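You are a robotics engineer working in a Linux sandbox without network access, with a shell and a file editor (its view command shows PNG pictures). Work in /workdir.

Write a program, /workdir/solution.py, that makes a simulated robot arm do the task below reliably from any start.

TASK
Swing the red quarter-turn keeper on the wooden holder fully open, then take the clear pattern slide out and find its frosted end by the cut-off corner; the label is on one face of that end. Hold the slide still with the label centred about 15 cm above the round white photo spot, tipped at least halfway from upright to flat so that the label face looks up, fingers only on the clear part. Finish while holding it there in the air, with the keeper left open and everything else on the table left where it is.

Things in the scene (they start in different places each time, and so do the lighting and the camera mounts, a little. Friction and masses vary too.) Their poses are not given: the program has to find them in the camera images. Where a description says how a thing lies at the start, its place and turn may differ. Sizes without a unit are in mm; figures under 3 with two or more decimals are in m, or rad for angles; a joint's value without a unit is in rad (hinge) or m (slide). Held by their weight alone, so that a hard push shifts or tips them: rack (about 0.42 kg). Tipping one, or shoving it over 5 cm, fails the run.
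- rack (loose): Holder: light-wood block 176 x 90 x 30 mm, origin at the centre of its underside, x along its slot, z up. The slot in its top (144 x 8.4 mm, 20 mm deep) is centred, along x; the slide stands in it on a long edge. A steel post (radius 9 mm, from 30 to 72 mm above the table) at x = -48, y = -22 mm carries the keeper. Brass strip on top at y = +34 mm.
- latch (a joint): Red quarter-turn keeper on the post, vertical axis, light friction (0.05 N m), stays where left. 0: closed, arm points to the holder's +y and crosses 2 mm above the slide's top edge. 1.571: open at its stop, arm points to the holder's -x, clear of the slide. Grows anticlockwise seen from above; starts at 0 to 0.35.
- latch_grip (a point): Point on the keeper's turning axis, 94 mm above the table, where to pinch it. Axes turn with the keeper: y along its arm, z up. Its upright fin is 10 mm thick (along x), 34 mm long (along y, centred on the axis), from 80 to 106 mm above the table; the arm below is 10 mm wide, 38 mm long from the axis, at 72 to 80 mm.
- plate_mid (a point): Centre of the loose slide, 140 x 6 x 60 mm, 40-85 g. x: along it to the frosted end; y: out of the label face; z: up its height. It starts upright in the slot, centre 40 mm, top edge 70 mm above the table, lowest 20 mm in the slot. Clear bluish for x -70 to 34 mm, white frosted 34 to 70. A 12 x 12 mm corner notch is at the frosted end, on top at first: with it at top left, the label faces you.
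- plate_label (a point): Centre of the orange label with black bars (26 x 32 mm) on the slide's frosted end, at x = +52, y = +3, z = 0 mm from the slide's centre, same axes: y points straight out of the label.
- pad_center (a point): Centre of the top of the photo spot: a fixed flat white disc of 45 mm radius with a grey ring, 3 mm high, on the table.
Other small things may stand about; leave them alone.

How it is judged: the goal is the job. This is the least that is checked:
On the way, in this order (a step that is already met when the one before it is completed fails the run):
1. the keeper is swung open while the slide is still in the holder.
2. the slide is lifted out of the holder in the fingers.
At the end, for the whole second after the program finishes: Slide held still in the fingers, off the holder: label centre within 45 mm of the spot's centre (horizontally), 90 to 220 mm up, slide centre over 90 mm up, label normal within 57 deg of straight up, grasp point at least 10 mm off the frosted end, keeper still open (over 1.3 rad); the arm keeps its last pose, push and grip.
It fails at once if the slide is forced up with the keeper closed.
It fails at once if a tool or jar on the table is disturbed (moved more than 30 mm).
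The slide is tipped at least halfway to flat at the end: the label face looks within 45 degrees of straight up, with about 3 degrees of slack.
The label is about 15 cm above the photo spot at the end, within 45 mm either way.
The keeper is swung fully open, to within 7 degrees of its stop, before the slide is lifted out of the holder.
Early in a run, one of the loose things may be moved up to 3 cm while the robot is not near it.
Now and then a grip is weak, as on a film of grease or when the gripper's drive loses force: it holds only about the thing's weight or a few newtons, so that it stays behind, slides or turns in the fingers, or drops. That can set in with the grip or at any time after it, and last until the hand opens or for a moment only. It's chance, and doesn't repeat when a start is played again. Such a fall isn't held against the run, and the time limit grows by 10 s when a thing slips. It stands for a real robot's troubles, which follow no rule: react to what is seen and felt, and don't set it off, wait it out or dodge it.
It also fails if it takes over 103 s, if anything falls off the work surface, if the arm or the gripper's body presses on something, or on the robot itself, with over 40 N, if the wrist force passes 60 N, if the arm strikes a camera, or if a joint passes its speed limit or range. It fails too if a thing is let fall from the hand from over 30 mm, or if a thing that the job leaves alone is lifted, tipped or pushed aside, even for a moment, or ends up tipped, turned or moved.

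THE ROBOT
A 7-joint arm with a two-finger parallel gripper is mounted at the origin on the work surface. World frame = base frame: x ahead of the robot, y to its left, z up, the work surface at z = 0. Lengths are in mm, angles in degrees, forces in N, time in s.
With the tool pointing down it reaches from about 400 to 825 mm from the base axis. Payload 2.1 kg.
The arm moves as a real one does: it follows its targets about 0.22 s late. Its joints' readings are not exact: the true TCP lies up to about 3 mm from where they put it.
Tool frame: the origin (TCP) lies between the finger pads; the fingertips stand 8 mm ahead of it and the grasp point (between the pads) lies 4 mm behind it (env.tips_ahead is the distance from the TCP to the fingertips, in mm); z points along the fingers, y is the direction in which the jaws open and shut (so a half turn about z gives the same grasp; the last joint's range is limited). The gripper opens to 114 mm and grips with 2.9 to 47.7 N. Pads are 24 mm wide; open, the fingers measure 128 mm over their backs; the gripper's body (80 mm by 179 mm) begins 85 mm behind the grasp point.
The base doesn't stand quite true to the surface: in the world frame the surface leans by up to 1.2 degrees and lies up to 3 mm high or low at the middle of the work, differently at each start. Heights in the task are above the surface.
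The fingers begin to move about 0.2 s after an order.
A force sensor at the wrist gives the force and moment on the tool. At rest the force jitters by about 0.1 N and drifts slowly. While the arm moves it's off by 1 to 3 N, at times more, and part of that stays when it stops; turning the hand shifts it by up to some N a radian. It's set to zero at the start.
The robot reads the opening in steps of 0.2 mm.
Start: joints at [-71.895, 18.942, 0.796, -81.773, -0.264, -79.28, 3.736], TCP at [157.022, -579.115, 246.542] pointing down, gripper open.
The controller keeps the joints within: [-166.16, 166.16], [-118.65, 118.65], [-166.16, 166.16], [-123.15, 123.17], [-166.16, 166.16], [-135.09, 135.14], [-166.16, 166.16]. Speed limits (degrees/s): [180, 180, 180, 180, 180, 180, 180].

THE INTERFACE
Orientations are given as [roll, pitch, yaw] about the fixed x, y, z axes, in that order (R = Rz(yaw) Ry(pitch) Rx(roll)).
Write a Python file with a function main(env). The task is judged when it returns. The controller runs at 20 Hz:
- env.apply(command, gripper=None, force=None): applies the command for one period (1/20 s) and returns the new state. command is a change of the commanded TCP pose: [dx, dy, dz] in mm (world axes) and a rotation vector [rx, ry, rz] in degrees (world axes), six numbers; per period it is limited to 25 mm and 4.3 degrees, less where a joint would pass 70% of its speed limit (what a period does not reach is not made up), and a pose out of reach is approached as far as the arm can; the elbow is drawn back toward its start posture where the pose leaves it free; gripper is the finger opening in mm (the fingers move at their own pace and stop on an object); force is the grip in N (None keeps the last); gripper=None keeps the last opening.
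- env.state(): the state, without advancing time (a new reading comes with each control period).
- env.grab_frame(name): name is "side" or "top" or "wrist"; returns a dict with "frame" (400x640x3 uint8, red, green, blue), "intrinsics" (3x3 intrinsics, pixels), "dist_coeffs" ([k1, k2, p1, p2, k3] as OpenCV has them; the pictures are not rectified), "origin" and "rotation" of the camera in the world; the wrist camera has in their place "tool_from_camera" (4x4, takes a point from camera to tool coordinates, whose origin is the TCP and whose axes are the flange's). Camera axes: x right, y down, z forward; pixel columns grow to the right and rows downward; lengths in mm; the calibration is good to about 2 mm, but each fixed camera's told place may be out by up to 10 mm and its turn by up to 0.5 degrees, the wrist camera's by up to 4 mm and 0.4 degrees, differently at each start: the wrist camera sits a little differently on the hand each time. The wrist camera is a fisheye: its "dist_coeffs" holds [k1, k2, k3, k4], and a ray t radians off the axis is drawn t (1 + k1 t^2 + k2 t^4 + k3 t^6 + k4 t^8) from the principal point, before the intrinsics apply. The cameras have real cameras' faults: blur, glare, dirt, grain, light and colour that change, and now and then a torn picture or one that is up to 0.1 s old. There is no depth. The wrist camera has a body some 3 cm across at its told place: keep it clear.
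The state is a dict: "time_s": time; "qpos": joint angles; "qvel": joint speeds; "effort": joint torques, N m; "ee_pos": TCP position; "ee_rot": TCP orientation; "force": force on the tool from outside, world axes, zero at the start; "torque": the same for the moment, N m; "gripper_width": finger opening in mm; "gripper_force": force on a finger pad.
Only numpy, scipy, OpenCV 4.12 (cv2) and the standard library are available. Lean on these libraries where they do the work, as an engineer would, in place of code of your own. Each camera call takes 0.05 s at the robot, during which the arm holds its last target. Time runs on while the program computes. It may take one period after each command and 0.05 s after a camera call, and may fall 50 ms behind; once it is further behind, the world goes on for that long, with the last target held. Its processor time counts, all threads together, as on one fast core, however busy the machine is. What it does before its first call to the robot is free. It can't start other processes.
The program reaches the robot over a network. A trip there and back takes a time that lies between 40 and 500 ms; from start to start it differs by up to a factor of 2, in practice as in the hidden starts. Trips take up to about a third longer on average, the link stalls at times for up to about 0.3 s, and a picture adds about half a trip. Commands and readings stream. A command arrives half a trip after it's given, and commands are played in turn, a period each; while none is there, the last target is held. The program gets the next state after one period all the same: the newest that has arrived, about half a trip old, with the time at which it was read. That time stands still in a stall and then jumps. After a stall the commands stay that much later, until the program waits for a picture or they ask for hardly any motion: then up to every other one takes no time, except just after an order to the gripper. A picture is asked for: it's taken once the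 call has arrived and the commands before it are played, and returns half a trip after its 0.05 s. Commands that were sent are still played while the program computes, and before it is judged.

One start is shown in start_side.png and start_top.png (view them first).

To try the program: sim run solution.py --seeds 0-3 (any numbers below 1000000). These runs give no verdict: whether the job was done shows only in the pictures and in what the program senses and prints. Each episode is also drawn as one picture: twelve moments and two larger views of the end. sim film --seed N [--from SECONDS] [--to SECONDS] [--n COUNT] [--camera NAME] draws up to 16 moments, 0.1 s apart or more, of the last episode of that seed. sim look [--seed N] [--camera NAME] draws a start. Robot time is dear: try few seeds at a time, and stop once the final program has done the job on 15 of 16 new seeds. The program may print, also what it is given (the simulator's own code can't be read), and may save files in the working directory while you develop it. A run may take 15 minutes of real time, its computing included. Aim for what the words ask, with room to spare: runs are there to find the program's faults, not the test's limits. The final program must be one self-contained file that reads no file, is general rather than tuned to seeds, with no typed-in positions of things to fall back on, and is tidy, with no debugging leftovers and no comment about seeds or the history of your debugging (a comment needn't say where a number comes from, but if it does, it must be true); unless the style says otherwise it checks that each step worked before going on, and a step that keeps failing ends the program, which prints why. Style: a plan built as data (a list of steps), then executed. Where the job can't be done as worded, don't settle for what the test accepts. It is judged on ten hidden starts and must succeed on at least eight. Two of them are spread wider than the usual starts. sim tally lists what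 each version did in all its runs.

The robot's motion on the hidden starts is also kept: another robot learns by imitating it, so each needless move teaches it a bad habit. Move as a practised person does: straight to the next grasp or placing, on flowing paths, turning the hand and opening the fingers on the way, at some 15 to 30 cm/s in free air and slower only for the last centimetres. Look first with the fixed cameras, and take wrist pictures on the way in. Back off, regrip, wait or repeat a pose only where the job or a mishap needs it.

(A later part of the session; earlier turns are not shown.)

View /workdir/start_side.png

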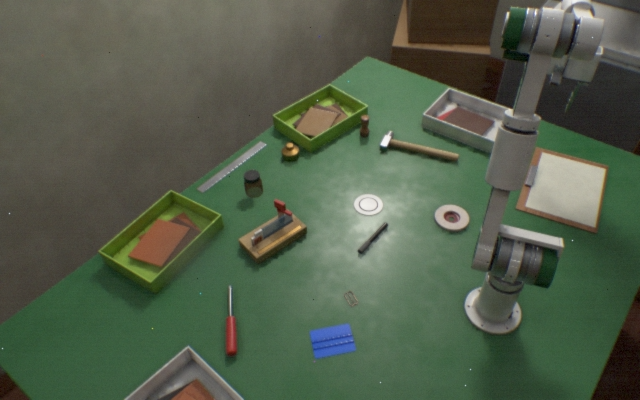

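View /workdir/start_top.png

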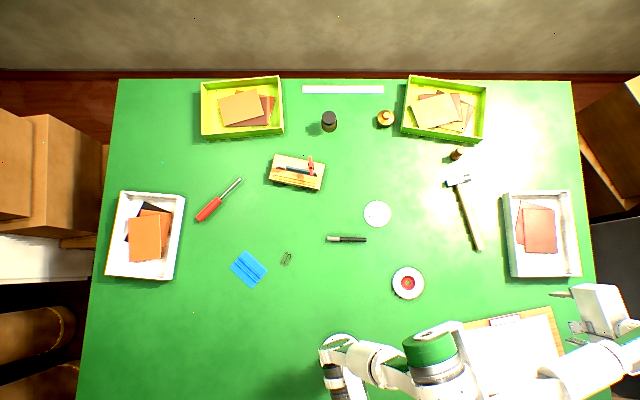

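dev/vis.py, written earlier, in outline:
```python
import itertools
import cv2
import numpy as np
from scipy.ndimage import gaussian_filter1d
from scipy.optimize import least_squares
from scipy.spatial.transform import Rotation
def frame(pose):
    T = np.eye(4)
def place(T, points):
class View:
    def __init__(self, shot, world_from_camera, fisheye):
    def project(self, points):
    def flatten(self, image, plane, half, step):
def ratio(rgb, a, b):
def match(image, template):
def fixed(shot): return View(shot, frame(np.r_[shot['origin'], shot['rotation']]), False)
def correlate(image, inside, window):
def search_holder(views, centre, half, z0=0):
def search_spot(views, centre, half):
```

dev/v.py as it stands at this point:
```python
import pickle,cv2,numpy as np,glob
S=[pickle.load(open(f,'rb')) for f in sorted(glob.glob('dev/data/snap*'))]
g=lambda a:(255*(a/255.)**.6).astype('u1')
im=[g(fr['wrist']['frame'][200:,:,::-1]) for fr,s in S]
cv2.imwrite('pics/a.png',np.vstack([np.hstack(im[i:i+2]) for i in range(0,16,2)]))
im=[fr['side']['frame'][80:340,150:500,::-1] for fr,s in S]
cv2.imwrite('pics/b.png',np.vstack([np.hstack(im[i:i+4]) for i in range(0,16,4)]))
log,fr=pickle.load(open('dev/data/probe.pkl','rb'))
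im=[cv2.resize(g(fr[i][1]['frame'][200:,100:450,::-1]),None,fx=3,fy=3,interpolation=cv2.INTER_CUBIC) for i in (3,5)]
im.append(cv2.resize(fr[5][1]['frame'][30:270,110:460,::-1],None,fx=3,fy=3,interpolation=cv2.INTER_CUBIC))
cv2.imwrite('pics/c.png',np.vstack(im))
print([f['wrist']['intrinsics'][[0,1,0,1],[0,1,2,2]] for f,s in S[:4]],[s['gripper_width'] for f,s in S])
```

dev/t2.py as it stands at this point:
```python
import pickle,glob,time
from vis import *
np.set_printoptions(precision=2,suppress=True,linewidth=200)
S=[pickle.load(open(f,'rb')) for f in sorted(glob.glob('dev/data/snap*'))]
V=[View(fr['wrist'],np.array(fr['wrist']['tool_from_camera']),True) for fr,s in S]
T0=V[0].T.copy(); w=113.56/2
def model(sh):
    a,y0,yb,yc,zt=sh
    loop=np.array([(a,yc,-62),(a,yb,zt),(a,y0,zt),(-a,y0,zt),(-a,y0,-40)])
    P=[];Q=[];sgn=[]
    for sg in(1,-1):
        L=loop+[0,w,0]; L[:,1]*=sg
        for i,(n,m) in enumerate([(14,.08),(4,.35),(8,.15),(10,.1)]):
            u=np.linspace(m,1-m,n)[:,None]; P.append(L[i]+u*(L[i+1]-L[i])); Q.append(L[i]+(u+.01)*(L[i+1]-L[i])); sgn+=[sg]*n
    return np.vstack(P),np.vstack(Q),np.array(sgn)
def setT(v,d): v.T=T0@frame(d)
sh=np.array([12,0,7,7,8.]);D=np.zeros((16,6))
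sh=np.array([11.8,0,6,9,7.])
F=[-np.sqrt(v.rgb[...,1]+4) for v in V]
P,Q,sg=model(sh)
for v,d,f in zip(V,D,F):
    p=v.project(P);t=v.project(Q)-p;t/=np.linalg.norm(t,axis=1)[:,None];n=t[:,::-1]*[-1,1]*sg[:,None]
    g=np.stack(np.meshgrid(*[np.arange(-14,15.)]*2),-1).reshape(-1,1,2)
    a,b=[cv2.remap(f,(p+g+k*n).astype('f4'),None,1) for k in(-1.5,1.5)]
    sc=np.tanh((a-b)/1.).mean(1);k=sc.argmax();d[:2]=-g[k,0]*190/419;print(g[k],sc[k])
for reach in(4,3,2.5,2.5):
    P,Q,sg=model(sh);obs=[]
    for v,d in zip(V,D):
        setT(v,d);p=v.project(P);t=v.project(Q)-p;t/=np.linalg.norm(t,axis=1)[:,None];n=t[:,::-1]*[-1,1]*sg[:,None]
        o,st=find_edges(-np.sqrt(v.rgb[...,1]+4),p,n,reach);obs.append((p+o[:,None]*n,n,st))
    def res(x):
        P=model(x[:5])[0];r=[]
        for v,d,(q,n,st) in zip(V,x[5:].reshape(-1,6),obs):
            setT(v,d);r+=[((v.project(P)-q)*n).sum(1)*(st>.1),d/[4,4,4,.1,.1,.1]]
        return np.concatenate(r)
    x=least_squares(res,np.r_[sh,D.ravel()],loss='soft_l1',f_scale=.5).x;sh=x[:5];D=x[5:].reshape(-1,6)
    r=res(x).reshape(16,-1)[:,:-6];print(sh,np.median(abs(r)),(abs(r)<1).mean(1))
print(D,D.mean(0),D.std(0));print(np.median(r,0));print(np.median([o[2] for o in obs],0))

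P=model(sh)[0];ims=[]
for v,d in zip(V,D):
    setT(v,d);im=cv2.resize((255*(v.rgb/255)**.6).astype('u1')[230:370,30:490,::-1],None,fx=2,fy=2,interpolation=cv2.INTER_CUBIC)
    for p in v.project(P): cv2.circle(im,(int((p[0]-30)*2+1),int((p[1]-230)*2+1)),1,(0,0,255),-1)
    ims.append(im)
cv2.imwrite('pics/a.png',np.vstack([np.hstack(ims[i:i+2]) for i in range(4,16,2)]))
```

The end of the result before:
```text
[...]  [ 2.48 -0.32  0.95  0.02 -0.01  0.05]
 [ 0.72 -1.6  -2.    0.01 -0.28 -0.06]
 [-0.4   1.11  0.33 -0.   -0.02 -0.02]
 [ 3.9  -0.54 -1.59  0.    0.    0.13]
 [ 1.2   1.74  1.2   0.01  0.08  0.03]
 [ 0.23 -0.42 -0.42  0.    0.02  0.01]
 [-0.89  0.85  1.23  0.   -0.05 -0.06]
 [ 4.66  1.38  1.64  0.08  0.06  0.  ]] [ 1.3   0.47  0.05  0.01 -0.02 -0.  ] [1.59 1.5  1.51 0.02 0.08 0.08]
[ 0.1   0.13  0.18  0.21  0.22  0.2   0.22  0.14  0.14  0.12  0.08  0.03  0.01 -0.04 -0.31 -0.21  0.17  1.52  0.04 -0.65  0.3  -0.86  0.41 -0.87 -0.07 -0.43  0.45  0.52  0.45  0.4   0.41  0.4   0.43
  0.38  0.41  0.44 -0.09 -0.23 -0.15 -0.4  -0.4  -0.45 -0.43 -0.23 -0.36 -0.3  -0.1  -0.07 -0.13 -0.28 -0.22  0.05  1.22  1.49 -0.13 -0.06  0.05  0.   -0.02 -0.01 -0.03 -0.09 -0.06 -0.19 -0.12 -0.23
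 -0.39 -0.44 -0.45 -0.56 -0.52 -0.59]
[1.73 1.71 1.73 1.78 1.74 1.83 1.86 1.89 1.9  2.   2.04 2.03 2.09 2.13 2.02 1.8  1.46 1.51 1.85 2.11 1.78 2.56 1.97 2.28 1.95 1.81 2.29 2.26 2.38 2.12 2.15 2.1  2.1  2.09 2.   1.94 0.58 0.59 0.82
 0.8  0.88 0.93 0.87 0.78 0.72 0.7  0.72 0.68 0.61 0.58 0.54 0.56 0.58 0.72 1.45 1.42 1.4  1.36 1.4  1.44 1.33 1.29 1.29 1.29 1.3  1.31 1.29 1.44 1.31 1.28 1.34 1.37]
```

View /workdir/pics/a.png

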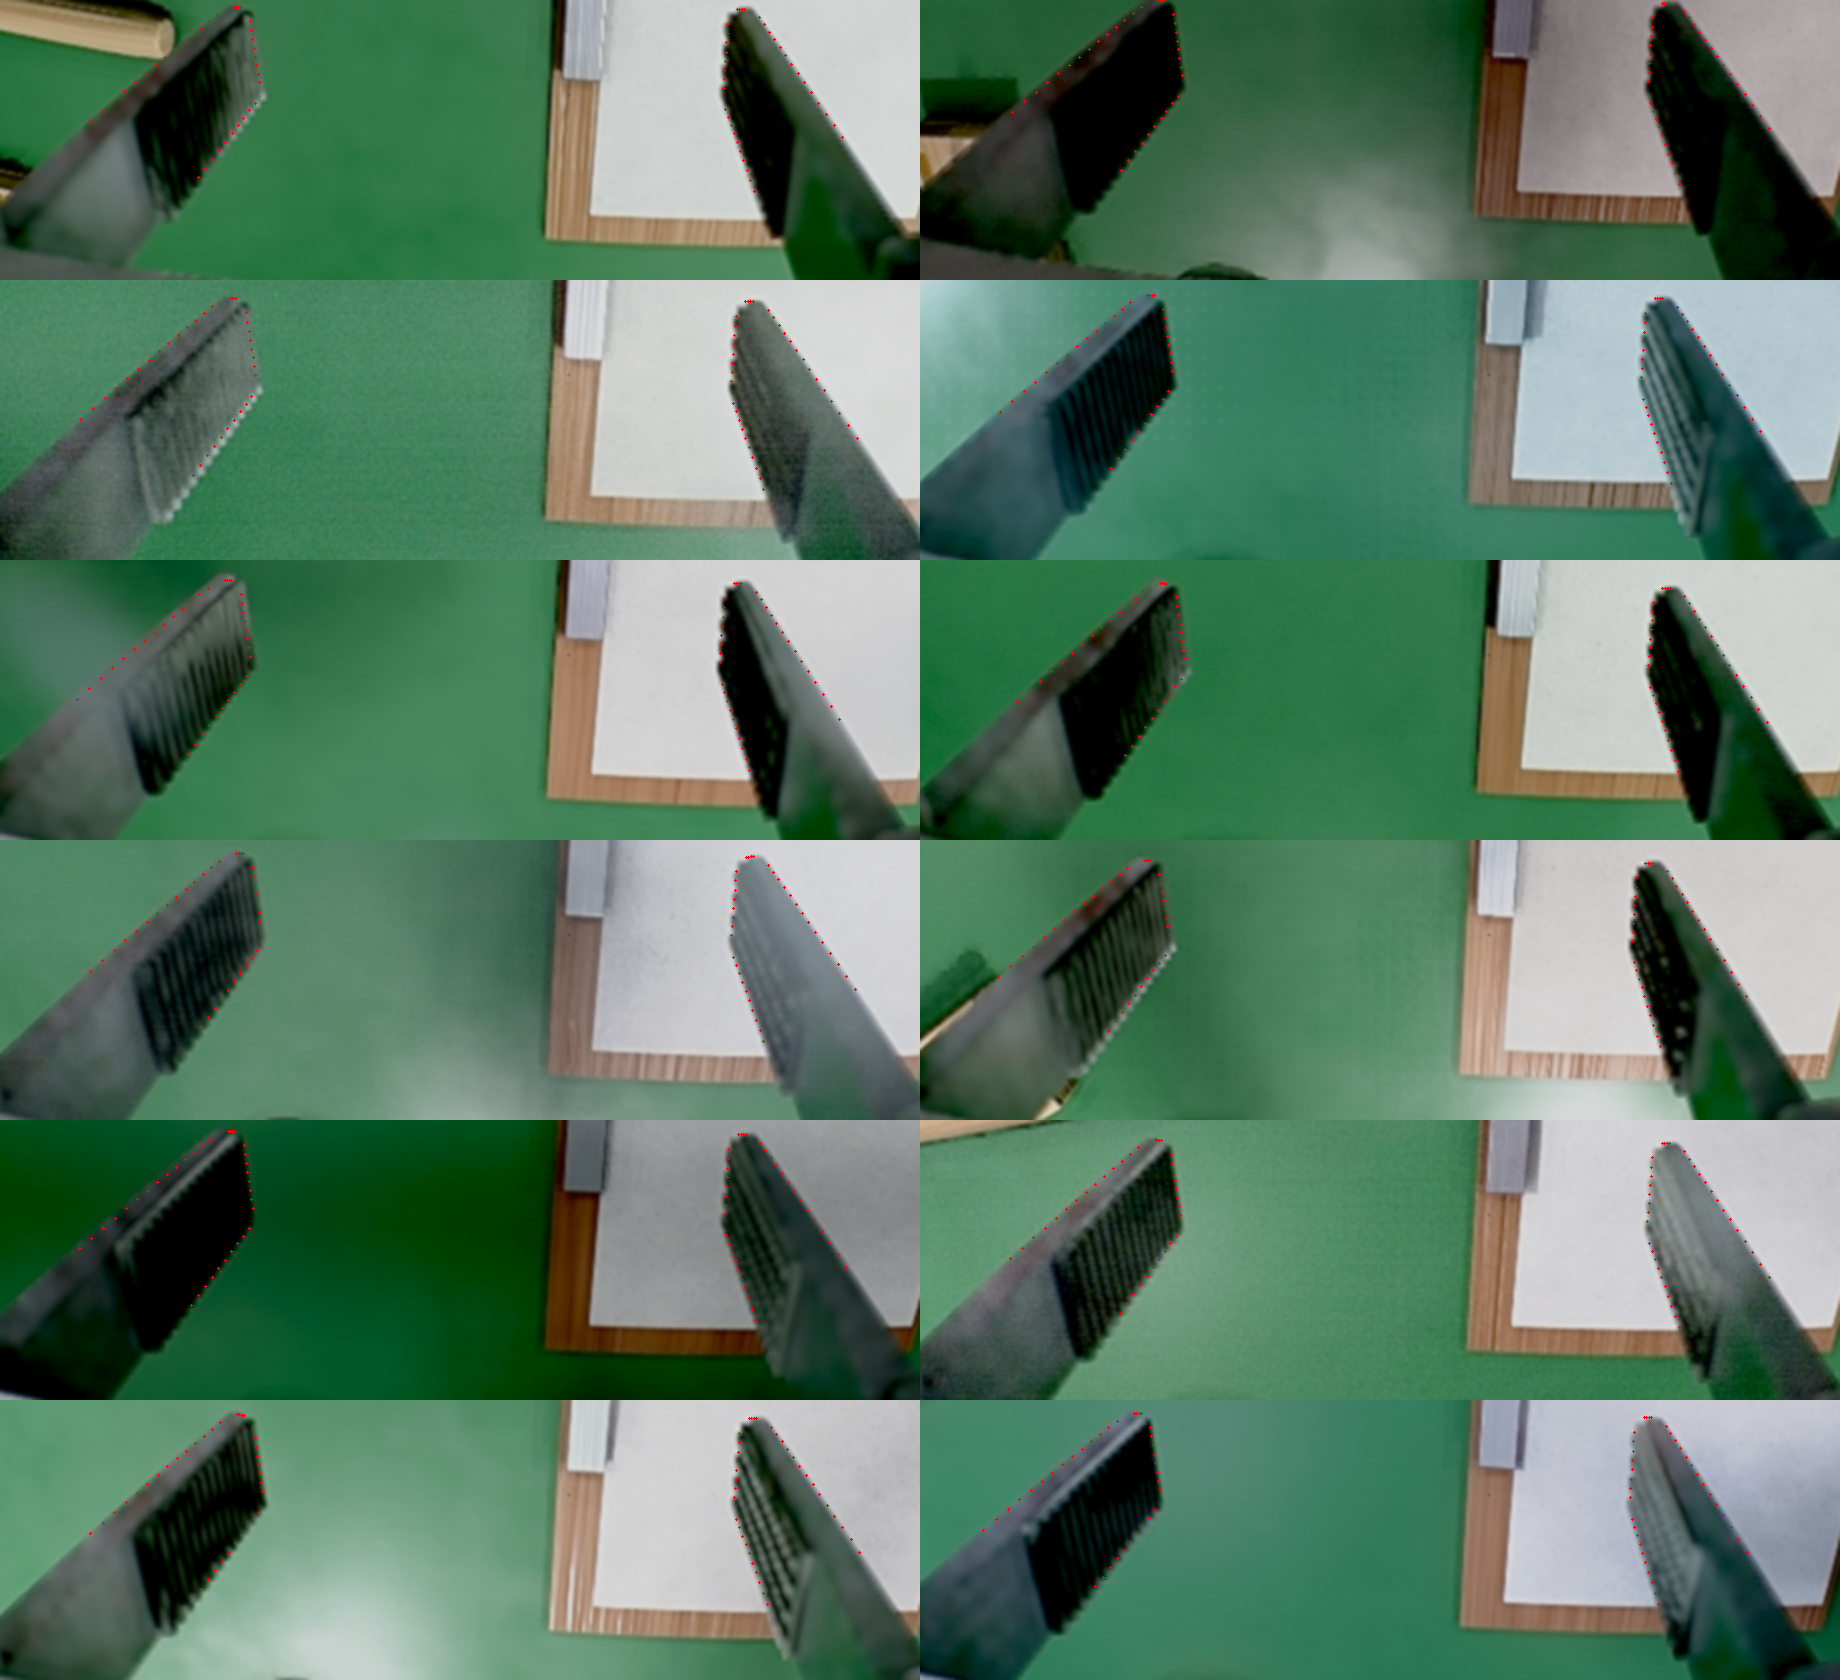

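```bash
cd /workdir; sed -i 's/-np.sqrt(v.rgb\[...,1\]+4)/np.sqrt(v.rgb+4)@np.float32([.55,-1,0])/g; s/np.tanh((a-b)\/1.)/np.tanh((a-b)\/.6)/' dev/t2.py; python3 dev/t2.py | sed -n 17,37p
cat > dev/k2.py <<'E'
import pickle
from vis import *
np.set_printoptions(precision=1,suppress=True,linewidth=200)
HOME=np.array([-71.895, 18.942, 0.796, -81.773, -0.264, -79.28, 3.736])
AXES = np.array([[0,0,1],[0,1,0],[0,0,1],[0,-1,0],[0,0,1],[0,-1,0],[0,0,1]],float)
LINKS = np.array([[0,66.44,213.64],[0,0,475.03],[0,-67.32,0],[0,0,451.52],[0,-36.06,0],[0,0,0],[0,0,332.17]])
def kin(q):
    R=np.tile(np.eye(3),(len(q),1,1));p=np.zeros((len(q),3));A=[];O=[]
    for i in range(7):
        A.append(R@AXES[i]);O.append(p)
        R=R@Rotation.from_rotvec(q[:,i,None]*AXES[i],degrees=True).as_matrix();p=p+R@LINKS[i]
    A=np.stack(A,1);O=np.stack(O,1)
    return p,R*[-1,-1,1],np.concatenate([np.cross(A,p[:,None]-O),A],2).transpose(0,2,1)
log,fr=pickle.load(open('dev/data/probe.pkl','rb'))
p,R,J=kin(HOME[None]);print(p,Rotation.from_matrix(R).as_euler('xyz',degrees=True))
for k in(.02,.04,.06,.1):
  q=HOME[None].copy();P=p.copy();Q=Rotation.from_matrix(R)
  for i,(c,s) in enumerate(log[:140]):
    P=P+c[:3];Q=Rotation.from_rotvec(c[3:],degrees=True)*Q
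    a,b,J=kin(q);e=np.c_[P-a,(Q*Rotation.from_matrix(b).inv()).as_rotvec()];Ji=np.linalg.pinv(J[0])
    q=q+np.degrees(Ji@e[0])+(np.eye(7)-Ji@J[0])[:,2]*k*(HOME[2]-q[0,2])
    if i in(25,50,61,100,113,135):print(k,i,q[0],log[i+8][1]['qpos'] if i not in (61,113) else log[i+2][1]['qpos'])
E
python3 dev/k2.py
```

```text
[11.63 -0.11  5.82  9.16  5.3 ] 0.3503939143667632 [0.81 0.85 0.78 0.81 0.93 0.96 0.92 0.9  0.79 0.93 0.9  0.9  0.83 0.97 0.86 0.93]
[11.65 -0.16  5.68  9.    5.04] 0.3213926284082693 [0.88 0.88 0.81 0.83 0.94 0.93 0.94 0.9  0.76 0.93 0.92 0.9  0.85 0.97 0.9  0.96]
[11.66 -0.17  5.67  8.97  4.97] 0.32438300643952134 [0.9  0.88 0.79 0.85 0.94 0.94 0.96 0.92 0.72 0.94 0.92 0.9  0.86 0.96 0.94 0.93]
[11.67 -0.17  5.66  8.96  5.  ] 0.3255424917786096 [0.92 0.88 0.79 0.85 0.94 0.94 0.94 0.9  0.74 0.94 0.93 0.92 0.86 0.97 0.94 0.93]
[[ 0.51 -1.37 -2.2   0.02 -0.08 -0.19]
 [ 1.04  1.05  1.45  0.04  0.02  0.09]
 [ 0.03 -1.7   0.62  0.   -0.02 -0.02]
 [ 3.83 -0.63  0.41 -0.    0.04  0.06]
 [ 0.96  2.49 -3.25 -0.01 -0.    0.01]
 [ 0.14  4.21 -1.57 -0.   -0.02 -0.11]
 [-0.03  0.26  1.84  0.   -0.02 -0.06]
 [ 2.09  0.72  0.66  0.03  0.01  0.08]
 [ 2.18  0.03  0.3  -0.02 -0.01 -0.43]
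 [ 0.34 -1.64 -2.56  0.   -0.2  -0.13]
 [-0.41  0.99  0.33 -0.   -0.01  0.  ]
 [ 3.69 -0.57 -2.09 -0.02  0.04  0.07]
 [ 1.47  1.94  1.55  0.04  0.04 -0.01]
 [ 0.24 -0.56 -0.06 -0.    0.05  0.05]
 [-0.92  0.7   1.54 -0.01 -0.01 -0.02]
 [ 4.71  1.41  1.97  0.12  0.08  0.01]] [ 1.24  0.46 -0.07  0.01 -0.01 -0.04] [1.59 1.54 1.66 0.03 0.06 0.13]
[ 0.04  0.08  0.11  0.12  0.2   0.19  0.2   0.18  0.2   0.16  0.15  0.13  0.13  0.04 -0.21 -0.12  0.2   1.54  0.13 -0.69  0.31 -0.89  0.35 -0.83 -0.13 -0.42  0.44  0.43  0.38  0.35  0.38  0.34  0.4
[[ 157.  -579.1  246.5]] [[180.   -0.  -74.8]]
0.02 25 [-52.9   7.2  10.6 -95.1  -1.4 -77.8   6.3] [-52.1   7.6   9.3 -94.6  -1.2 -77.8   6. ]
0.02 50 [-34.   10.8  19.6 -90.   -3.7 -79.9  10.8] [-30.7  11.1  15.6 -89.4  -3.1 -79.8  10.1]
0.02 61 [-32.2  11.   17.5 -89.6  -3.3 -79.9  10.4] [-28.   11.5  12.5 -88.9  -2.5 -79.9   9.6]
0.02 100 [ -9.5  12.4  28.  -93.7  -6.  -75.4 -45.5] [ -3.   12.9  20.  -92.6  -4.4 -75.3 -46.7]
0.02 113 [ -6.4  12.7  24.4 -93.1  -5.4 -75.3 -46.3] [  1.   13.5  15.6 -91.7  -3.7 -75.3 -48.1]
0.02 135 [  -3.2   -8.    14.5 -119.3    8.   -32.8  -22.3] [   6.9   -6.     5.3 -117.5    4.   -34.1  -19. ]
0.04 25 [-52.2   7.3   9.9 -95.   -1.3 -77.8   6.2] [-52.1   7.6   9.3 -94.6  -1.2 -77.8   6. ]
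0.04 50 [-30.6  11.2  15.6 -89.3  -3.  -79.9  10.1] [-30.7  11.1  15.6 -89.4  -3.1 -79.8  10.1]
0.04 61 [-27.9  11.6  12.4 -88.8  -2.5 -79.9   9.5] [-28.   11.5  12.5 -88.9  -2.5 -79.9   9.6]
0.04 100 [ -2.2  13.1  19.3 -92.4  -4.4 -75.3 -47.2] [ -3.   12.9  20.  -92.6  -4.4 -75.3 -46.7]
0.04 113 [  1.7  13.6  14.7 -91.6  -3.5 -75.3 -48.3] [  1.   13.5  15.6 -91.7  -3.7 -75.3 -48.1]
0.04 135 [   6.2   -6.7    5.8 -118.3    5.2  -32.6  -20. ] [   6.9   -6.     5.3 -117.5    4.   -34.1  -19. ]
0.06 25 [-51.6   7.4   9.2 -94.9  -1.2 -77.8   6.1] [-52.1   7.6   9.3 -94.6  -1.2 -77.8   6. ]
0.06 50 [-28.   11.5  12.5 -88.9  -2.5 -79.9   9.6] [-30.7  11.1  15.6 -89.4  -3.1 -79.8  10.1]
0.06 61 [-25.   12.    8.9 -88.3  -1.9 -79.9   8.9] [-28.   11.5  12.5 -88.9  -2.5 -79.9   9.6]
0.06 100 [  1.8  13.6  14.4 -91.6  -3.5 -75.3 -48.2] [ -3.   12.9  20.  -92.6  -4.4 -75.3 -46.7]
0.06 113 [  5.9  14.1   9.6 -90.8  -2.4 -75.3 -49.4] [  1.   13.5  15.6 -91.7  -3.7 -75.3 -48.1]
0.06 135 [  10.2   -6.2    2.2 -117.9    4.3  -32.6  -19.2] [   6.9   -6.     5.3 -117.5    4.   -34.1  -19. ]
0.1 25 [-50.5   7.5   8.  -94.7  -1.1 -77.8   6. ] [-52.1   7.6   9.3 -94.6  -1.2 -77.8   6. ]
0.1 50 [-24.6  12.1   8.4 -88.2  -1.8 -79.9   8.8] [-30.7  11.1  15.6 -89.4  -3.1 -79.8  10.1]
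0.1 61 [-21.6  12.5   4.9 -87.6  -1.1 -79.9   8.2] [-28.   11.5  12.5 -88.9  -2.5 -79.9   9.6]
0.1 100 [  5.9  14.1   9.5 -90.8  -2.4 -75.3 -49.3] [ -3.   12.9  20.  -92.6  -4.4 -75.3 -46.7]
0.1 113 [  9.7  14.7   5.  -90.   -1.3 -75.3 -50.4] [  1.   13.5  15.6 -91.7  -3.7 -75.3 -48.1]
0.1 135 [  12.6   -5.9   -0.1 -117.6    3.7  -32.5  -18.7] [   6.9   -6.     5.3 -117.5    4.   -34.1  -19. ]
```

```bash
cd /workdir; cat > solution.py <<'E'
"""Open the keeper, take the slide out of its holder and show its label over the photo spot.

Lengths are in mm and angles in degrees. A pose is [x, y, z, roll, pitch, yaw]; the hand's yaw
is never wrapped, so that it also says which way round the last joint has to turn.
"""
import itertools
from collections import Counter, namedtuple

import cv2
import numpy as np
from scipy.ndimage import gaussian_filter1d
from scipy.optimize import least_squares
from scipy.signal.windows import tukey
from scipy.spatial.transform import Rotation

# The things, each in its own frame; a box is (low corner, high corner).
BLOCK = ((-88, -45, 0), (88, 45, 30))
POST = np.array([-48.0, -22.0])
FIN = ((-5, -17, 80), (5, 17, 106))
KEEPER_ARM = ((-5, 0, 72), (5, 38, 80))
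KEEPER_HUB = ((-12, -12, 72), (12, 12, 80))
SLIDE_HEIGHT = 40.0
LABEL = np.array([52.0, 3.0, 0.0])
SPOT_RADIUS = 45.0

# The arm: joint axes, the link after each joint, joint ranges and start posture.
AXES = np.array([[0, 0, 1], [0, 1, 0], [0, 0, 1], [0, -1, 0], [0, 0, 1], [0, -1, 0], [0, 0, 1]], float)
LINKS = np.array([[0, 66.44, 213.64], [0, 0, 475.03], [0, -67.32, 0], [0, 0, 451.52],
                  [0, -36.06, 0], [0, 0, 0], [0, 0, 332.17]])
JOINT_RANGE = np.array([166.0, 118.0, 166.0, 123.0, 166.0, 120.0, 166.0])
HOME = np.array([-71.895, 18.942, 0.796, -81.773, -0.264, -79.28, 3.736])
ELBOW_RETURN = 0.04
PERIOD = 0.05
# Outline of a finger as the wrist camera sees it, in tool axes, with y from the pad's face.
FINGER_OUTLINE = np.array([[11.7, 9.0, -62], [11.7, 5.7, 5], [11.7, -0.2, 5], [-11.7, -0.2, 5], [-11.7, -0.2, -40]])

# The table in front of the arm that is searched, as centre and half size.
WORK_CENTRE, WORK_HALF = np.array([560.0, 0.0]), np.array([320.0, 500.0])
MAP_STEP = 5.0

FAST, SLOW, TURN_SPEED = 280.0, 70.0, 72.0
LOOK_HEIGHT, PINCH_HEIGHT, GRIP_HEIGHT, CARRY_HEIGHT = 165.0, 96.0, 47.0, 160.0
PINCH_FORCE, GRIP_FORCE = 12.0, 25.0
SHOW_HEIGHT, SHOW_TILT = 153.0, 60.0
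MAX_FAILURES = 3


class StepFailed(Exception):
    """A step did not have its effect."""


# ---------------------------------------------------------------- geometry

def frame(pose):
    T = np.eye(4)
    T[:3, :3] = Rotation.from_euler("xyz", pose[3:6], degrees=True).as_matrix()
    T[:3, 3] = pose[:3]
    return T


def place(T, points):
    return np.asarray(points, float) @ T[:3, :3].T + T[:3, 3]


def wrap(angle):
    return (angle + 180.0) % 360.0 - 180.0


def bearing(vector):
    return np.degrees(np.arctan2(vector[1], vector[0]))


def corners(box):
    return np.array(list(itertools.product(*zip(*box))), float)


def hand_down(point, yaw):
    return np.r_[point, 180.0, 0.0, yaw]


def keeper_frame(holder, angle):
    return frame(holder) @ frame([*POST, 0, 0, 0, angle])


def kinematics(q):
    """TCP positions, orientations and Jacobians for rows of joint angles."""
    R, p = np.tile(np.eye(3), (len(q), 1, 1)), np.zeros((len(q), 3))
    axes, origins = [], []
    for i, (axis, link) in enumerate(zip(AXES, LINKS)):
        axes.append(R @ axis)
        origins.append(p)
        R = R @ Rotation.from_rotvec(q[:, i, None] * axis, degrees=True).as_matrix()
        p = p + R @ link
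    axes, origins = np.stack(axes, 1), np.stack(origins, 1)
    jacobian = np.concatenate([np.cross(axes, p[:, None] - origins), axes], 2).transpose(0, 2, 1)
    return p, Rotation.from_matrix(R * [-1, -1, 1]), jacobian


def joint_costs(q, start, goals, steps=16):
    """Joint travel the controller needs to reach each goal, plus penalties for awkward postures."""
    q = np.tile(q, (len(goals), 1))
    cost = np.zeros(len(goals))
    for share in np.linspace(0, 1, steps + 1)[1:]:
        poses = start + share * (goals - start)
        p, R, J = kinematics(q)
        error = np.c_[poses[:, :3] - p, (Rotation.from_euler("xyz", poses[:, 3:], degrees=True) * R.inv()).as_rotvec()]
        inverse = np.linalg.pinv(J)
        free = (np.eye(7) - inverse @ J)[:, :, 2]
        move = np.degrees(inverse @ error[..., None])[..., 0] + free * 3 * ELBOW_RETURN * (HOME[2] - q[:, 2:3])
        q = q + move
        near_limit = np.maximum(np.abs(q) - (JOINT_RANGE - 12), 0).sum(1)
        near_singular = np.maximum(35 - np.abs(q[:, [3, 5]]), 0).sum(1)
        cost += np.linalg.norm(move, axis=1) + 5 * (near_limit + near_singular)
    return cost


# ---------------------------------------------------------------- vision

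class View:
    """A picture with its camera model; T takes camera coordinates to the world."""

    def __init__(self, shot, T, fisheye=False):
        self.rgb = cv2.GaussianBlur(shot["frame"].astype(np.float32), (0, 0), 0.7)
        self.K = np.asarray(shot["intrinsics"], float)
        self.dist = np.asarray(shot["dist_coeffs"], float)
        self.lens = cv2.fisheye if fisheye else cv2
        self.T = T
        self.hidden = np.zeros(self.rgb.shape[:2], np.uint8)

    def project(self, points):
        local = place(np.linalg.inv(self.T), points).reshape(-1, 1, 3)
        return self.lens.projectPoints(local, np.zeros(3), np.zeros(3), self.K, self.dist)[0].reshape(-1, 2)

    def flatten(self, image, plane, half, step=MAP_STEP):
        """The image redrawn on the xy plane of the given frame, out to half on either side."""
        size = tuple(int(2 * h / step) + 1 for h in half)
        H = (np.linalg.inv(self.T) @ plane)[:3, [0, 1, 3]] @ [[step, 0, -half[0]], [0, step, -half[1]], [0, 0, 1]]
        maps = self.lens.initUndistortRectifyMap(self.K, self.dist, np.linalg.inv(H), np.eye(3), size, cv2.CV_32FC1)
        return cv2.remap(image, *maps, cv2.INTER_LINEAR, borderMode=cv2.BORDER_REPLICATE)

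    def cover(self, mask, T, box):
        """The mask with the box's image added."""
        hull = cv2.convexHull(np.rint(self.project(place(T, corners(box)))).astype(np.int32))
        return cv2.fillConvexPoly(mask.copy(), hull, 1)

    def ratio(self, a, b):
        """How far colour channel a outweighs channel b, whatever the brightness."""
        return (self.rgb[..., a] - self.rgb[..., b]) / (self.rgb[..., a] + self.rgb[..., b] + 25)

    def mix(self, weights):
        return self.rgb @ np.float32(weights)


def sample(image, pixels):
    return cv2.remap(image, np.float32(pixels).reshape(len(pixels), -1, 2), None, cv2.INTER_LINEAR,
                     borderMode=cv2.BORDER_REPLICATE).squeeze(1 if np.ndim(pixels) == 2 else ())


def is_clear(mask, pixels):
    inside = ((pixels > 6) & (pixels < np.array(mask.shape[::-1]) - 6)).all(1)
    return inside & (sample(mask, pixels) == 0)


def grid(half, step=MAP_STEP):
    ticks = np.arange(-int(half / step), int(half / step) + 1) * step
    return np.meshgrid(ticks, ticks)


def correlate(image, shape, window):
    """Normalised correlation of the image with a shape, over a window around the shape."""
    window = np.float32(window / window.sum())
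    shape = np.float32(shape - (shape * window).sum())
    mean = cv2.filter2D(image, -1, window)
    variance = np.maximum(cv2.filter2D(image * image, -1, window) - mean * mean, 0) + 0.02 ** 2
    return cv2.filter2D(image, -1, shape * window) / np.sqrt(variance * (shape * shape * window).sum())


def peak(score, centre, half, step=MAP_STEP):
    _, top, _, at = cv2.minMaxLoc(score)
    return top, np.array(at) * step - half + centre


def search_holder(views, centre, half, yaws):
    """Best match of a wood-coloured block with a red keeper over its post: (score, pose)."""
    wood, red = [], 0
    for view in views:
        warmth = view.ratio(0, 1)
        woodness = np.minimum(warmth, 0.12) + 0.5 * np.minimum(view.ratio(0, 2), 0.3)
        wood.append(view.flatten(woodness, frame([*centre, 20, 0, 0, 0]), half))
        blobs = view.flatten(np.maximum(warmth, 0), frame([*centre, 92, 0, 0, 0]), half)
        blobs = cv2.GaussianBlur(blobs, (0, 0), 6 / MAP_STEP) - cv2.GaussianBlur(blobs, (0, 0), 25 / MAP_STEP)
        red = red + np.clip(cv2.dilate(blobs, np.ones((5, 5))) / 0.2, 0, 1) / len(views)
    gx, gy = grid(130)
    blocks, found = {}, []
    for yaw in yaws:
        c, s = np.cos(np.radians(yaw)), np.sin(np.radians(yaw))
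        if yaw % 180 not in blocks:
            outside = np.maximum(abs(c * gx + s * gy) - BLOCK[1][0], abs(c * gy - s * gx) - BLOCK[1][1])
            blocks[yaw % 180] = np.mean([correlate(w, outside < 2, outside < 26) for w in wood], 0)
        post = np.array([[c, -s], [s, c]]) @ POST / MAP_STEP
        keeper = cv2.warpAffine(red, np.c_[np.eye(2), -post], red.shape[::-1])
        score, xy = peak(blocks[yaw % 180] + 0.4 * keeper, centre, half)
        found.append((score, np.r_[xy, 0, 0, 0, yaw]))
    return max(found, key=lambda f: f[0])


def search_spot(views, centre, half):
    """Best match of a plain white disc: (score, xy averaged over the views that show it well)."""
    radius = np.hypot(*grid(70))
    maps = [correlate(view.flatten(view.rgb.min(2) / 255, frame([*centre, 3, 0, 0, 0]), half),
                      radius < SPOT_RADIUS, radius < SPOT_RADIUS + 21) for view in views]
    _, score, _, at = cv2.minMaxLoc(np.mean([cv2.dilate(m, np.ones((5, 5))) for m in maps], 0))
    near = cv2.circle(np.zeros_like(maps[0]), at, 6, 1, -1)
    scores, places = zip(*(peak(m * near, centre, half) for m in maps))
    return score, np.average(places, axis=0, weights=np.maximum(scores, 0.01) ** 4)


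def find_edges(feature, pixels, normals, reach):
    """Along each normal, the place where the feature falls most steeply, and how steeply."""
    steps = np.arange(-reach, reach + 0.25, 0.5)
    along = normals[:, ::-1] * [1, -1]
    profile = np.mean([sample(feature, (pixels + side * along)[:, None] + steps[:, None] * normals[:, None])
                       for side in (-1.5, 0, 1.5)], 0)
    fall = -2 * gaussian_filter1d(profile, 1.2, axis=1, order=1, mode="nearest")
    k = 1 + np.argmax(fall[:, 1:-1] * (1 - 0.4 * (steps[1:-1] / reach) ** 2), axis=1)
    a, b, c = (fall[np.arange(len(k)), k + i] for i in (-1, 0, 1))
    offset = steps[k] + np.clip(0.25 * (a - c) / np.minimum(a - 2 * b + c, -1e-6), -0.5, 0.5)
    return pixels + offset[:, None] * normals, b


def trace(view, T, loop, spacing):
    """Points along a polyline given in frame T, their pixels, and the image normals to its left."""
    points, ahead = [], []
    for a, b in zip(loop, loop[1:]):
        length = np.linalg.norm(b - a)
        shares = np.linspace(2, length - 2, max(2, int(length / spacing)))[:, None] / length
        points.append(a + shares * (b - a))
        ahead.append(points[-1] + (b - a) / length)
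    points = np.vstack(points)
    pixels = view.project(place(T, points))
    along = view.project(place(T, np.vstack(ahead))) - pixels
    return points, pixels, along[:, ::-1] * [1, -1] / np.linalg.norm(along, axis=1)[:, None]


def silhouette(view, T, box, spacing):
    """trace() round the outline of a box, with the normals pointing outward."""
    points = corners(box)
    order = cv2.convexHull(np.float32(view.project(place(T, points))), returnPoints=False).ravel()
    return trace(view, T, points[np.r_[order, order[0]]], spacing)


def calibrate_wrist(shot, opening):
    """The wrist camera's place on the hand, corrected by where it sees the two fingers."""
    told = np.asarray(shot["tool_from_camera"], float)
    view = View(shot, told, fisheye=True)
    darkness = np.sqrt(view.rgb + 4) @ np.float32([0.55, -1, 0])
    right = FINGER_OUTLINE + [0, opening / 2, 0]
    loops = right[::-1], right * [1, -1, 1]

    def outline():
        return (np.vstack(parts) for parts in zip(*(trace(view, np.eye(4), loop, 3) for loop in loops)))

    def misfit(shift):
        view.T = told @ frame([*shift, 0, 0, 0])
        return np.r_[((view.project(points) - edges) * normals).sum(1), shift / 4]

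    points, pixels, normals = outline()
    shifts = np.stack(grid(14, 1), -1).reshape(-1, 1, 2)
    contrast = sample(darkness, pixels + shifts - 1.5 * normals) - sample(darkness, pixels + shifts + 1.5 * normals)
    best = shifts[np.argmax(np.tanh(contrast / 0.6).mean(1)), 0]
    shift = np.r_[-best * np.linalg.norm(told[:3, 3]) / view.K[0, 0], 0]
    for reach in (4, 2.5):
        view.T = told @ frame([*shift, 0, 0, 0])
        points, pixels, normals = outline()
        edges, _ = find_edges(darkness, pixels, normals, reach)
        shift = least_squares(misfit, shift, loss="soft_l1", f_scale=0.5).x
    if np.mean(np.abs(misfit(shift)) < 1.2) < 0.6:
        raise StepFailed("the wrist camera does not show the fingers clearly")
    return view.T


def fit_holder(view, holder, angles):
    """Refine the holder's pose and the keeper's angle on their outlines in a wrist picture."""
    red, green = view.rgb[::4, ::4, 0], view.rgb[::4, ::4, 1]
    table = np.median((red / (green + 1))[red < 0.85 * green])
    off_table = view.mix([1, -table, 0])
    redness = np.maximum(view.mix([1, -1.1, 0]), 0)
    prior, spread = np.r_[holder[:2], 0, 0, 0, holder[5]], np.array([30, 30, 8, 0.6, 0.6, 20])

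    def part_frame(x, part):
        return frame(x) if part is BLOCK else keeper_frame(x, x[6])

    def observe(x, part, reach):
        points, pixels, normals = silhouette(view, part_frame(x, part), part, 4 if part is BLOCK else 1.5)
        mask = view.hidden
        for other in (FIN, KEEPER_ARM, KEEPER_HUB):
            if other is not part:
                mask = view.cover(mask, part_frame(x, other), other)
        keep = is_clear(mask, pixels + 3 * normals) & is_clear(view.hidden, pixels - 3 * normals)
        if keep.sum() < 2:
            return part, points[:0], pixels[:0], normals[:0]
        edges, _ = find_edges(off_table if part is BLOCK else redness, pixels[keep], normals[keep], reach)
        return part, points[keep], edges, normals[keep]

    def errors(x, part, points, edges, normals):
        return ((view.project(place(part_frame(x, part), points)) - edges) * normals).sum(1)

    def refine(x, parts, reach):
        seen = [o for o in (observe(x, part, reach) for part in parts) if len(o[1])]
        if not seen:
            raise StepFailed("the holder is out of the wrist camera's view")
        misfit = lambda x: np.concatenate([errors(x, *o) for o in seen] + [(x[:6] - prior) / spread])
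        x = least_squares(misfit, x, loss="soft_l1", f_scale=0.5, ftol=1e-3, max_nfev=8).x
        return x, [np.abs(errors(x, *o)) < 1.5 for o in seen]

    x = np.r_[holder, np.mean(angles)]
    for reach in (14, 5):
        x, _ = refine(x, [BLOCK], reach)
    spine = [(0, y, FIN[1][2]) for y in range(-15, 16, 3)] + [(0, y, KEEPER_ARM[1][2]) for y in range(18, 37, 2)]
    x[6] = max(angles, key=lambda a: sample(redness, view.project(place(keeper_frame(x, a), spine))).mean())
    for reach in (6, 3):
        x, agree = refine(x, [BLOCK, FIN, KEEPER_ARM], reach)
    if len(agree) < 2 or agree[0].mean() < 0.6 or np.concatenate(agree[1:]).mean() < 0.5:
        raise StepFailed("the holder's outline does not fit the wrist picture")
    return x[:6], x[6]


def frosted_side(view, holder, angle):
    """+1 if the slide's white, notched end lies toward the holder's +x, else -1."""
    mask = view.hidden
    for part in (FIN, KEEPER_ARM):
        mask = view.cover(mask, keeper_frame(holder, angle), part)
    mask = cv2.dilate(mask, np.ones((5, 5)))

    def brightness(xs):
        pixels = view.project(place(frame(holder), [(x, 0, 70 if abs(x) < 58 else 58) for x in xs]))
        values = sample(view.rgb.min(2), pixels)[is_clear(mask, pixels)]
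        return np.log(np.median(values) + 10) if len(values) else np.nan

    end = np.arange(37.0, 69.0)
    clear = brightness(np.arange(-30.0, 31.0))
    plus, minus = np.nan_to_num([brightness(end) - clear, brightness(-end) - clear], nan=0.2)
    return plus - minus


# ---------------------------------------------------------------- motion

Leg = namedtuple("Leg", "pose speed opening", defaults=(None,))


class Robot:
    def __init__(self, env):
        self.env = env
        self.state = env.state()
        position, rotation, _ = kinematics(HOME[None])
        self.target = hand_down(position[0], rotation.as_euler("xyz", degrees=True)[0, 2])
        self.mount = None

    def pose(self):
        return np.r_[self.state["ee_pos"], self.state["ee_rot"]]

    def width(self):
        return self.state["gripper_width"]

    def send(self, pose, opening=None, force=None):
        turn = Rotation.from_matrix(frame(pose)[:3, :3] @ frame(self.target)[:3, :3].T).as_rotvec(degrees=True)
        self.state = self.env.apply(np.r_[pose[:3] - self.target[:3], turn], gripper=opening, force=force)
        self.target = pose

    def hold(self, seconds, opening=None, force=None):
        for i in range(round(seconds / PERIOD)):
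            self.send(self.target, *((opening, force) if i == 0 else ()))

    def move(self, legs, watch=None):
        """Run through the legs without stopping: each speeds up while the one before slows down."""
        path, orders = np.array([self.target]), {}
        start, overlap = self.target, 0
        for leg in legs:
            change = leg.pose - start
            cruise = max(np.linalg.norm(change[:3]) / leg.speed, np.linalg.norm(change[3:]) / TURN_SPEED, PERIOD)
            ramp = int(np.clip(0.3 * np.sqrt(cruise) / PERIOD, 3, 10))
            count = max(int(np.ceil(cruise / PERIOD)), ramp) + ramp
            share = np.cumsum(tukey(count + 2, 2 * ramp / count)[1:-1])[:, None]
            share /= share[-1]
            first = len(path) - min(overlap, ramp + 1)
            path = np.vstack([path, np.tile(path[-1], (first + count - len(path), 1))])
            path[first:] += share * change + 4 * share * (1 - share) * self.bulge(start, leg.pose)
            orders[first] = leg.opening
            start, overlap = leg.pose, ramp
        for i in range(1, len(path)):
            self.send(path[i], orders.get(i))
            if watch:
                watch()

    @staticmethod
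    def bulge(start, goal):
        """Sideways shift at mid path that keeps a long move from cutting in close to the base."""
        middle = (start[:2] + goal[:2]) / 2
        radius = np.linalg.norm(middle)
        wanted = min(470.0, np.linalg.norm(start[:2]), np.linalg.norm(goal[:2]))
        return np.r_[middle / radius * max(wanted - radius, 0), 0, 0, 0, 0]

    def grip(self, force):
        """Close the fingers until they stop; returns the opening."""
        self.hold(PERIOD, 0.0, force)
        before, recent = self.width(), []
        for _ in range(50):
            self.hold(PERIOD)
            if not recent or self.state["time_s"] > recent[-1][0]:
                recent = recent[-2:] + [(self.state["time_s"], self.width())]
            if len(recent) == 3 and recent[2][1] < before - 3 and recent[0][1] - recent[2][1] < 0.5:
                break
        return self.width()

    def fixed_views(self):
        shots = [self.env.grab_frame(name) for name in ("top", "side")]
        return [View(shot, frame(np.r_[shot["origin"], shot["rotation"]])) for shot in shots]

    def wrist_view(self):
        """A wrist picture, taken once the arm has caught up, with the hand's own parts masked."""
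        self.hold(0.3)
        shot = self.env.grab_frame("wrist")
        self.state = self.env.state()
        hand = frame(self.pose())
        view = View(shot, hand @ self.mount, fisheye=True)
        view.hidden[345:] = 1
        gap = self.width() / 2
        for side in (1, -1):
            finger = ((-13, side * (gap - 1), -75), (13, side * (gap + 11), 9))
            view.hidden = view.cover(view.hidden, hand, finger)
        return view


# ---------------------------------------------------------------- the job

class Job:
    """What is known about the scene, and the steps that act on it."""

    def __init__(self, env):
        self.robot = Robot(env)
        self.holder = self.spot = self.slide = self.in_hand = None
        self.keeper = 10.0
        self.open_yaw = None

    def survey(self):
        robot = self.robot
        views = robot.fixed_views()
        score, self.holder = search_holder(views, WORK_CENTRE, WORK_HALF, range(0, 360, 15))
        if score < 0.6:
            raise StepFailed("the fixed cameras do not show the holder")
        score, self.spot = search_spot(views, WORK_CENTRE, WORK_HALF)
        if score < 0.6:
            raise StepFailed("the fixed cameras do not show the photo spot")
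        if robot.mount is None:
            robot.mount = calibrate_wrist(robot.env.grab_frame("wrist"), robot.width())

    def over_keeper(self, height, angle):
        """The hand on the keeper's axis, its jaws square to the fin at the given keeper angle."""
        yaw = self.holder[5] + 180 * round((self.open_yaw - self.holder[5]) / 180)
        return hand_down(place(frame(self.holder), [*POST, height]), yaw - 90 + angle)

    def look_at_keeper(self):
        robot = self.robot
        ahead = bearing(place(frame(self.holder), [*POST, 0]))
        # Of the two ways to pinch the fin, take the one that keeps the last joint nearer mid range.
        self.open_yaw = ahead + 20 + wrap(2 * (self.holder[5] - ahead - 20)) / 2
        robot.move([Leg(self.over_keeper(LOOK_HEIGHT, self.keeper), FAST, 40.0)])
        view = robot.wrist_view()
        _, guess = search_holder([view], self.holder[:2], np.array([170.0, 170.0]),
                                 self.holder[5] + np.arange(-25, 26, 5))
        self.holder, self.keeper = fit_holder(view, guess, range(-4, 96, 4))
        side = frosted_side(view, self.holder, self.keeper)
        if abs(side) < 0.15:
            raise StepFailed("the slide's frosted end cannot be told from its clear end")
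        self.end = np.sign(side)

    def pinch_keeper(self):
        robot = self.robot
        robot.move([Leg(self.over_keeper(PINCH_HEIGHT + 28, self.keeper), 150.0, 32.0),
                    Leg(self.over_keeper(PINCH_HEIGHT, self.keeper), SLOW)])
        width = robot.grip(PINCH_FORCE)
        if not 8 < width < 13.5:
            raise StepFailed(f"the fingers closed to {width:.1f} mm, not on the keeper's fin")

    def turn_keeper(self):
        robot = self.robot
        robot.move([Leg(self.over_keeper(PINCH_HEIGHT, 91.5), SLOW)])
        robot.hold(0.2, None)
        robot.hold(0.15, 52.0)
        self.holder, self.keeper = fit_holder(robot.wrist_view(), self.holder, range(-4, 96, 4))
        if self.keeper < 86:
            raise StepFailed(f"the keeper stands at {self.keeper:.0f} degrees, short of its stop")

    def grip_slide(self):
        robot = self.robot
        self.slide = frame(self.holder) @ frame([0, 0, SLIDE_HEIGHT, 0, 0, 90 - 90 * self.end])
        yaw = self.over_keeper(0, 90)[5]
        above, down = (hand_down(place(frame(self.holder), [2, 0, z]), yaw) for z in (88, GRIP_HEIGHT))
        robot.move([Leg(above, 150.0), Leg(down, SLOW + 20, 24.0)])
        width = robot.grip(GRIP_FORCE)
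        if not 4 < width < 9:
            raise StepFailed(f"the fingers closed to {width:.1f} mm, not on the slide")
        self.in_hand = np.linalg.inv(frame(down)) @ self.slide

    def show_pose(self, start):
        """The pose that shows the label over the spot and is easiest for the arm to reach."""
        roll = 180 + SHOW_TILT * -np.sign(self.in_hand[1, 1])
        label = place(self.in_hand, LABEL)
        fin = place(frame(self.holder), [*POST, FIN[1][2]])
        goals, crowding = [], []
        for yaw in start[5] + np.arange(-180, 181, 10):
            goal = np.r_[0, 0, 0, roll, 0, yaw]
            goal[:3] = [*self.spot, SHOW_HEIGHT + self.holder[2]] - place(frame(goal), label)
            body = place(frame(goal), [(x, y, z) for x in (-40, 40) for y in (-90, 90) for z in (-89, -150)])
            crowding.append(max(70 - np.linalg.norm(body - fin, axis=1).min(), 0))
            goals.append(goal)
        cost = joint_costs(self.robot.state["qpos"], start, np.array(goals)) + 10 * np.array(crowding)
        return goals[np.argmin(cost)]

    def still_held(self):
        if self.robot.width() < 3.5:
            raise StepFailed("the slide slipped out of the fingers")

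    def carry_slide(self):
        robot = self.robot
        up = frame(self.holder)[:3, 2]
        free, high = (robot.target + np.r_[up * rise, 0, 0, 0] for rise in (24, CARRY_HEIGHT - GRIP_HEIGHT))
        robot.move([Leg(free, SLOW + 20), Leg(high, 200.0), Leg(self.show_pose(high), 240.0)], self.still_held)

    def check_label(self):
        self.robot.wrist_view()
        self.robot.fixed_views()
        self.still_held()


Step = namedtuple("Step", "name action retry_from")

PLAN = [
    Step("survey", Job.survey, "survey"),
    Step("look at keeper", Job.look_at_keeper, "look at keeper"),
    Step("pinch keeper", Job.pinch_keeper, "look at keeper"),
    Step("turn keeper", Job.turn_keeper, "pinch keeper"),
    Step("grip slide", Job.grip_slide, None),
    Step("carry slide", Job.carry_slide, None),
    Step("check label", Job.check_label, None),
]


def main(env):
    job = Job(env)
    names = [step.name for step in PLAN]
    failures = Counter()
    index = 0
    while index < len(PLAN):
        step = PLAN[index]
        try:
            step.action(job)
            index += 1
        except StepFailed as why:
            failures[step.name] += 1
            if failures[step.name] >= MAX_FAILURES or step.retry_from is None:
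                print(f"Stopped: '{step.name}' keeps failing: {why}.")
                return
            print(f"'{step.name}' failed: {why}. Going back to '{step.retry_from}'.")
            index = names.index(step.retry_from)
    print("Done: the keeper is open and the label is held face up over the photo spot.")
E
cat > dev/wrap.py <<'E'

# ---- dev recorder
_main=main
def main(env):
    import pickle,time,traceback,copy
    np.set_printoptions(precision=1,suppress=True,linewidth=200)
    rec=dict(log=[],fr=[],steps=[])
    class E:
        tips_ahead=8.
        def state(s): return env.state()
        def apply(s,c,gripper=None,force=None):
            if 'HOOK' in globals(): gripper,force=HOOK(rec,gripper,force)
            r=env.apply(c,gripper=gripper,force=force); rec['log'].append((c,gripper,r,rec.get('cur'))); return r
        def grab_frame(s,n):
            f=env.grab_frame(n); rec['fr'].append((n,f,env.state(),rec.get('cur'))); return f
    def mk(st):
        def act(job):
            rec['cur']=st.name; rec['job']=job; n=len(rec['log']); t=time.process_time()
            try: return st.action(job)
            finally:
                r=job.robot; F=np.array([l[2]['force'] for l in rec['log'][n:]]+[[0,0,0]])
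                rec['steps'].append((st.name,len(rec['fr']),copy.deepcopy({k:v for k,v in vars(job).items() if k!='robot'}),r.mount,r.target.copy()))
                print('%-15s t%.1f cpu%.2f'%(st.name,env.state()['time_s'],time.process_time()-t),'H',job.holder,'k%.1f'%job.keeper,'err',r.pose()[:3]-r.target[:3],'w%.1f F%.1f'%(r.width(),np.linalg.norm(F,axis=1).max()))
        return st._replace(action=act)
    PLAN[:]=[mk(s) for s in PLAN]
    try: _main(E())
    except Exception: print(traceback.format_exc())
    rec.pop('job',None)
    key=int(abs(rec['fr'][0][1]['origin'][0])*1000); print('key',key,'q',env.state()['qpos'])
    pickle.dump(rec,open('dev/data/run_%d.pkl'%key,'wb'))
E
cat > dev/go.sh <<'E'
cd /workdir; cat solution.py $2 dev/wrap.py > dev/rec.py; sim run dev/rec.py --seeds $1 | grep -v -e printed -e drawn
E
cat > dev/t3.py <<'E'
import sys,pickle,glob,time; sys.path.insert(0,'.')
from solution import *
np.set_printoptions(precision=2,suppress=True,linewidth=200)
S=[pickle.load(open(f,'rb')) for f in sorted(glob.glob('dev/data/snap*'))]
for fr,s in S:
    t=time.process_time()
    V=[View(fr[n],frame(np.r_[fr[n]['origin'],fr[n]['rotation']])) for n in('top','side')]
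    a=search_holder(V,WORK_CENTRE,WORK_HALF,range(0,360,15));b=search_spot(V,WORK_CENTRE,WORK_HALF);t1=time.process_time()
    T=calibrate_wrist(fr['wrist'],113.56)
    print(round(a[0],2),a[1],round(b[0],2),b[1],(np.linalg.inv(fr['wrist']['tool_from_camera'])@T)[:3,3],round(t1-t,2),round(time.process_time()-t1,2))
log,fr=pickle.load(open('dev/data/probe.pkl','rb'))
class E:
    def state(s): return fr[5][2]
    def apply(s,*a,**k): return fr[5][2]
    def grab_frame(s,n): return fr[5][1]
r=Robot(E());r.mount=calibrate_wrist(fr[2][1],113.56);v=r.wrist_view();t=time.process_time()
sc,g=search_holder([v],np.array([572.,132]),np.array([170.,170]),210+np.arange(-25,26,5));print(sc,g,time.process_time()-t)
h,k=fit_holder(v,g,range(-4,96,4));print(h,k,frosted_side(v,h,k),time.process_time()-t)
E
OMP_NUM_THREADS=1 python3 dev/t3.py
```

```text
1.11 [570. 130.   0.   0.   0. 210.] 0.94 [ 472.54 -244.83] [ 0.53 -1.27 -2.45] 0.24 0.03
1.13 [570. 135.   0.   0.   0.  45.] 0.94 [ 572.44 -295.  ] [0.94 0.8  1.74] 0.24 0.03
1.04 [570. 125.   0.   0.   0. 180.] 0.95 [ 640.56 -197.92] [-0.02 -1.77  0.67] 0.26 0.02
1.09 [ 515. -240.    0.    0.    0.  180.] 0.96 [525.   242.68] [ 3.86 -0.76  0.76] 0.18 0.01
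1.11 [ 515. -225.    0.    0.    0.  195.] 0.94 [495.   297.43] [ 0.97  2.42 -2.94] 0.17 0.02
1.23 [ 410. -240.    0.    0.    0.  285.] 0.94 [557.36 222.36] [ 0.21  4.28 -1.67] 0.17 0.02
1.18 [615. 265.   0.   0.   0. 300.] 0.93 [ 509.74 -105.  ] [0.01 0.26 1.91] 0.16 0.01
1.13 [575. 295.   0.   0.   0. 240.] 0.94 [ 512.44 -137.67] [1.98 0.49 0.99] 0.17 0.02
1.07 [630. 140.   0.   0.   0.  75.] 0.94 [ 555.14 -147.43] [2.68 0.16 0.65] 0.18 0.02
0.84 [585. -85.   0.   0.   0. 195.] 0.91 [491.29 232.82] [-0.08 -1.6  -2.53] 0.18 0.01
0.97 [625.  75.   0.   0.   0. 105.] 0.92 [ 604.85 -164.77] [-0.46  0.93  0.4 ] 0.17 0.02
1.03 [ 435. -230.    0.    0.    0.  225.] 0.95 [582.45 130.18] [ 3.72 -0.69 -1.65] 0.19 0.02
1.19 [430. 315.   0.   0.   0. 270.] 0.94 [ 564.64 -185.  ] [1.57 1.82 1.59] 0.18 0.02
1.15 [470. 255.   0.   0.   0. 150.] 0.93 [ 484.89 -137.45] [ 0.3  -0.63  0.07] 0.18 0.02
1.16 [ 540. -120.    0.    0.    0.  300.] 0.94 [504.92 234.96] [-0.95  0.65  1.65] 0.17 0.02
1.17 [440. 255.   0.   0.   0. 195.] 0.94 [ 410.06 -150.06] [4.91 1.06 2.25] 0.17 0.02
1.3130942583084106 [557. 122.   0.   0.   0. 210.] 0.05455161200000003
[559.18 123.89   2.6   -1.04   1.27 211.11] 9.189863803820671 0.97583723 0.1777213660000001
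```

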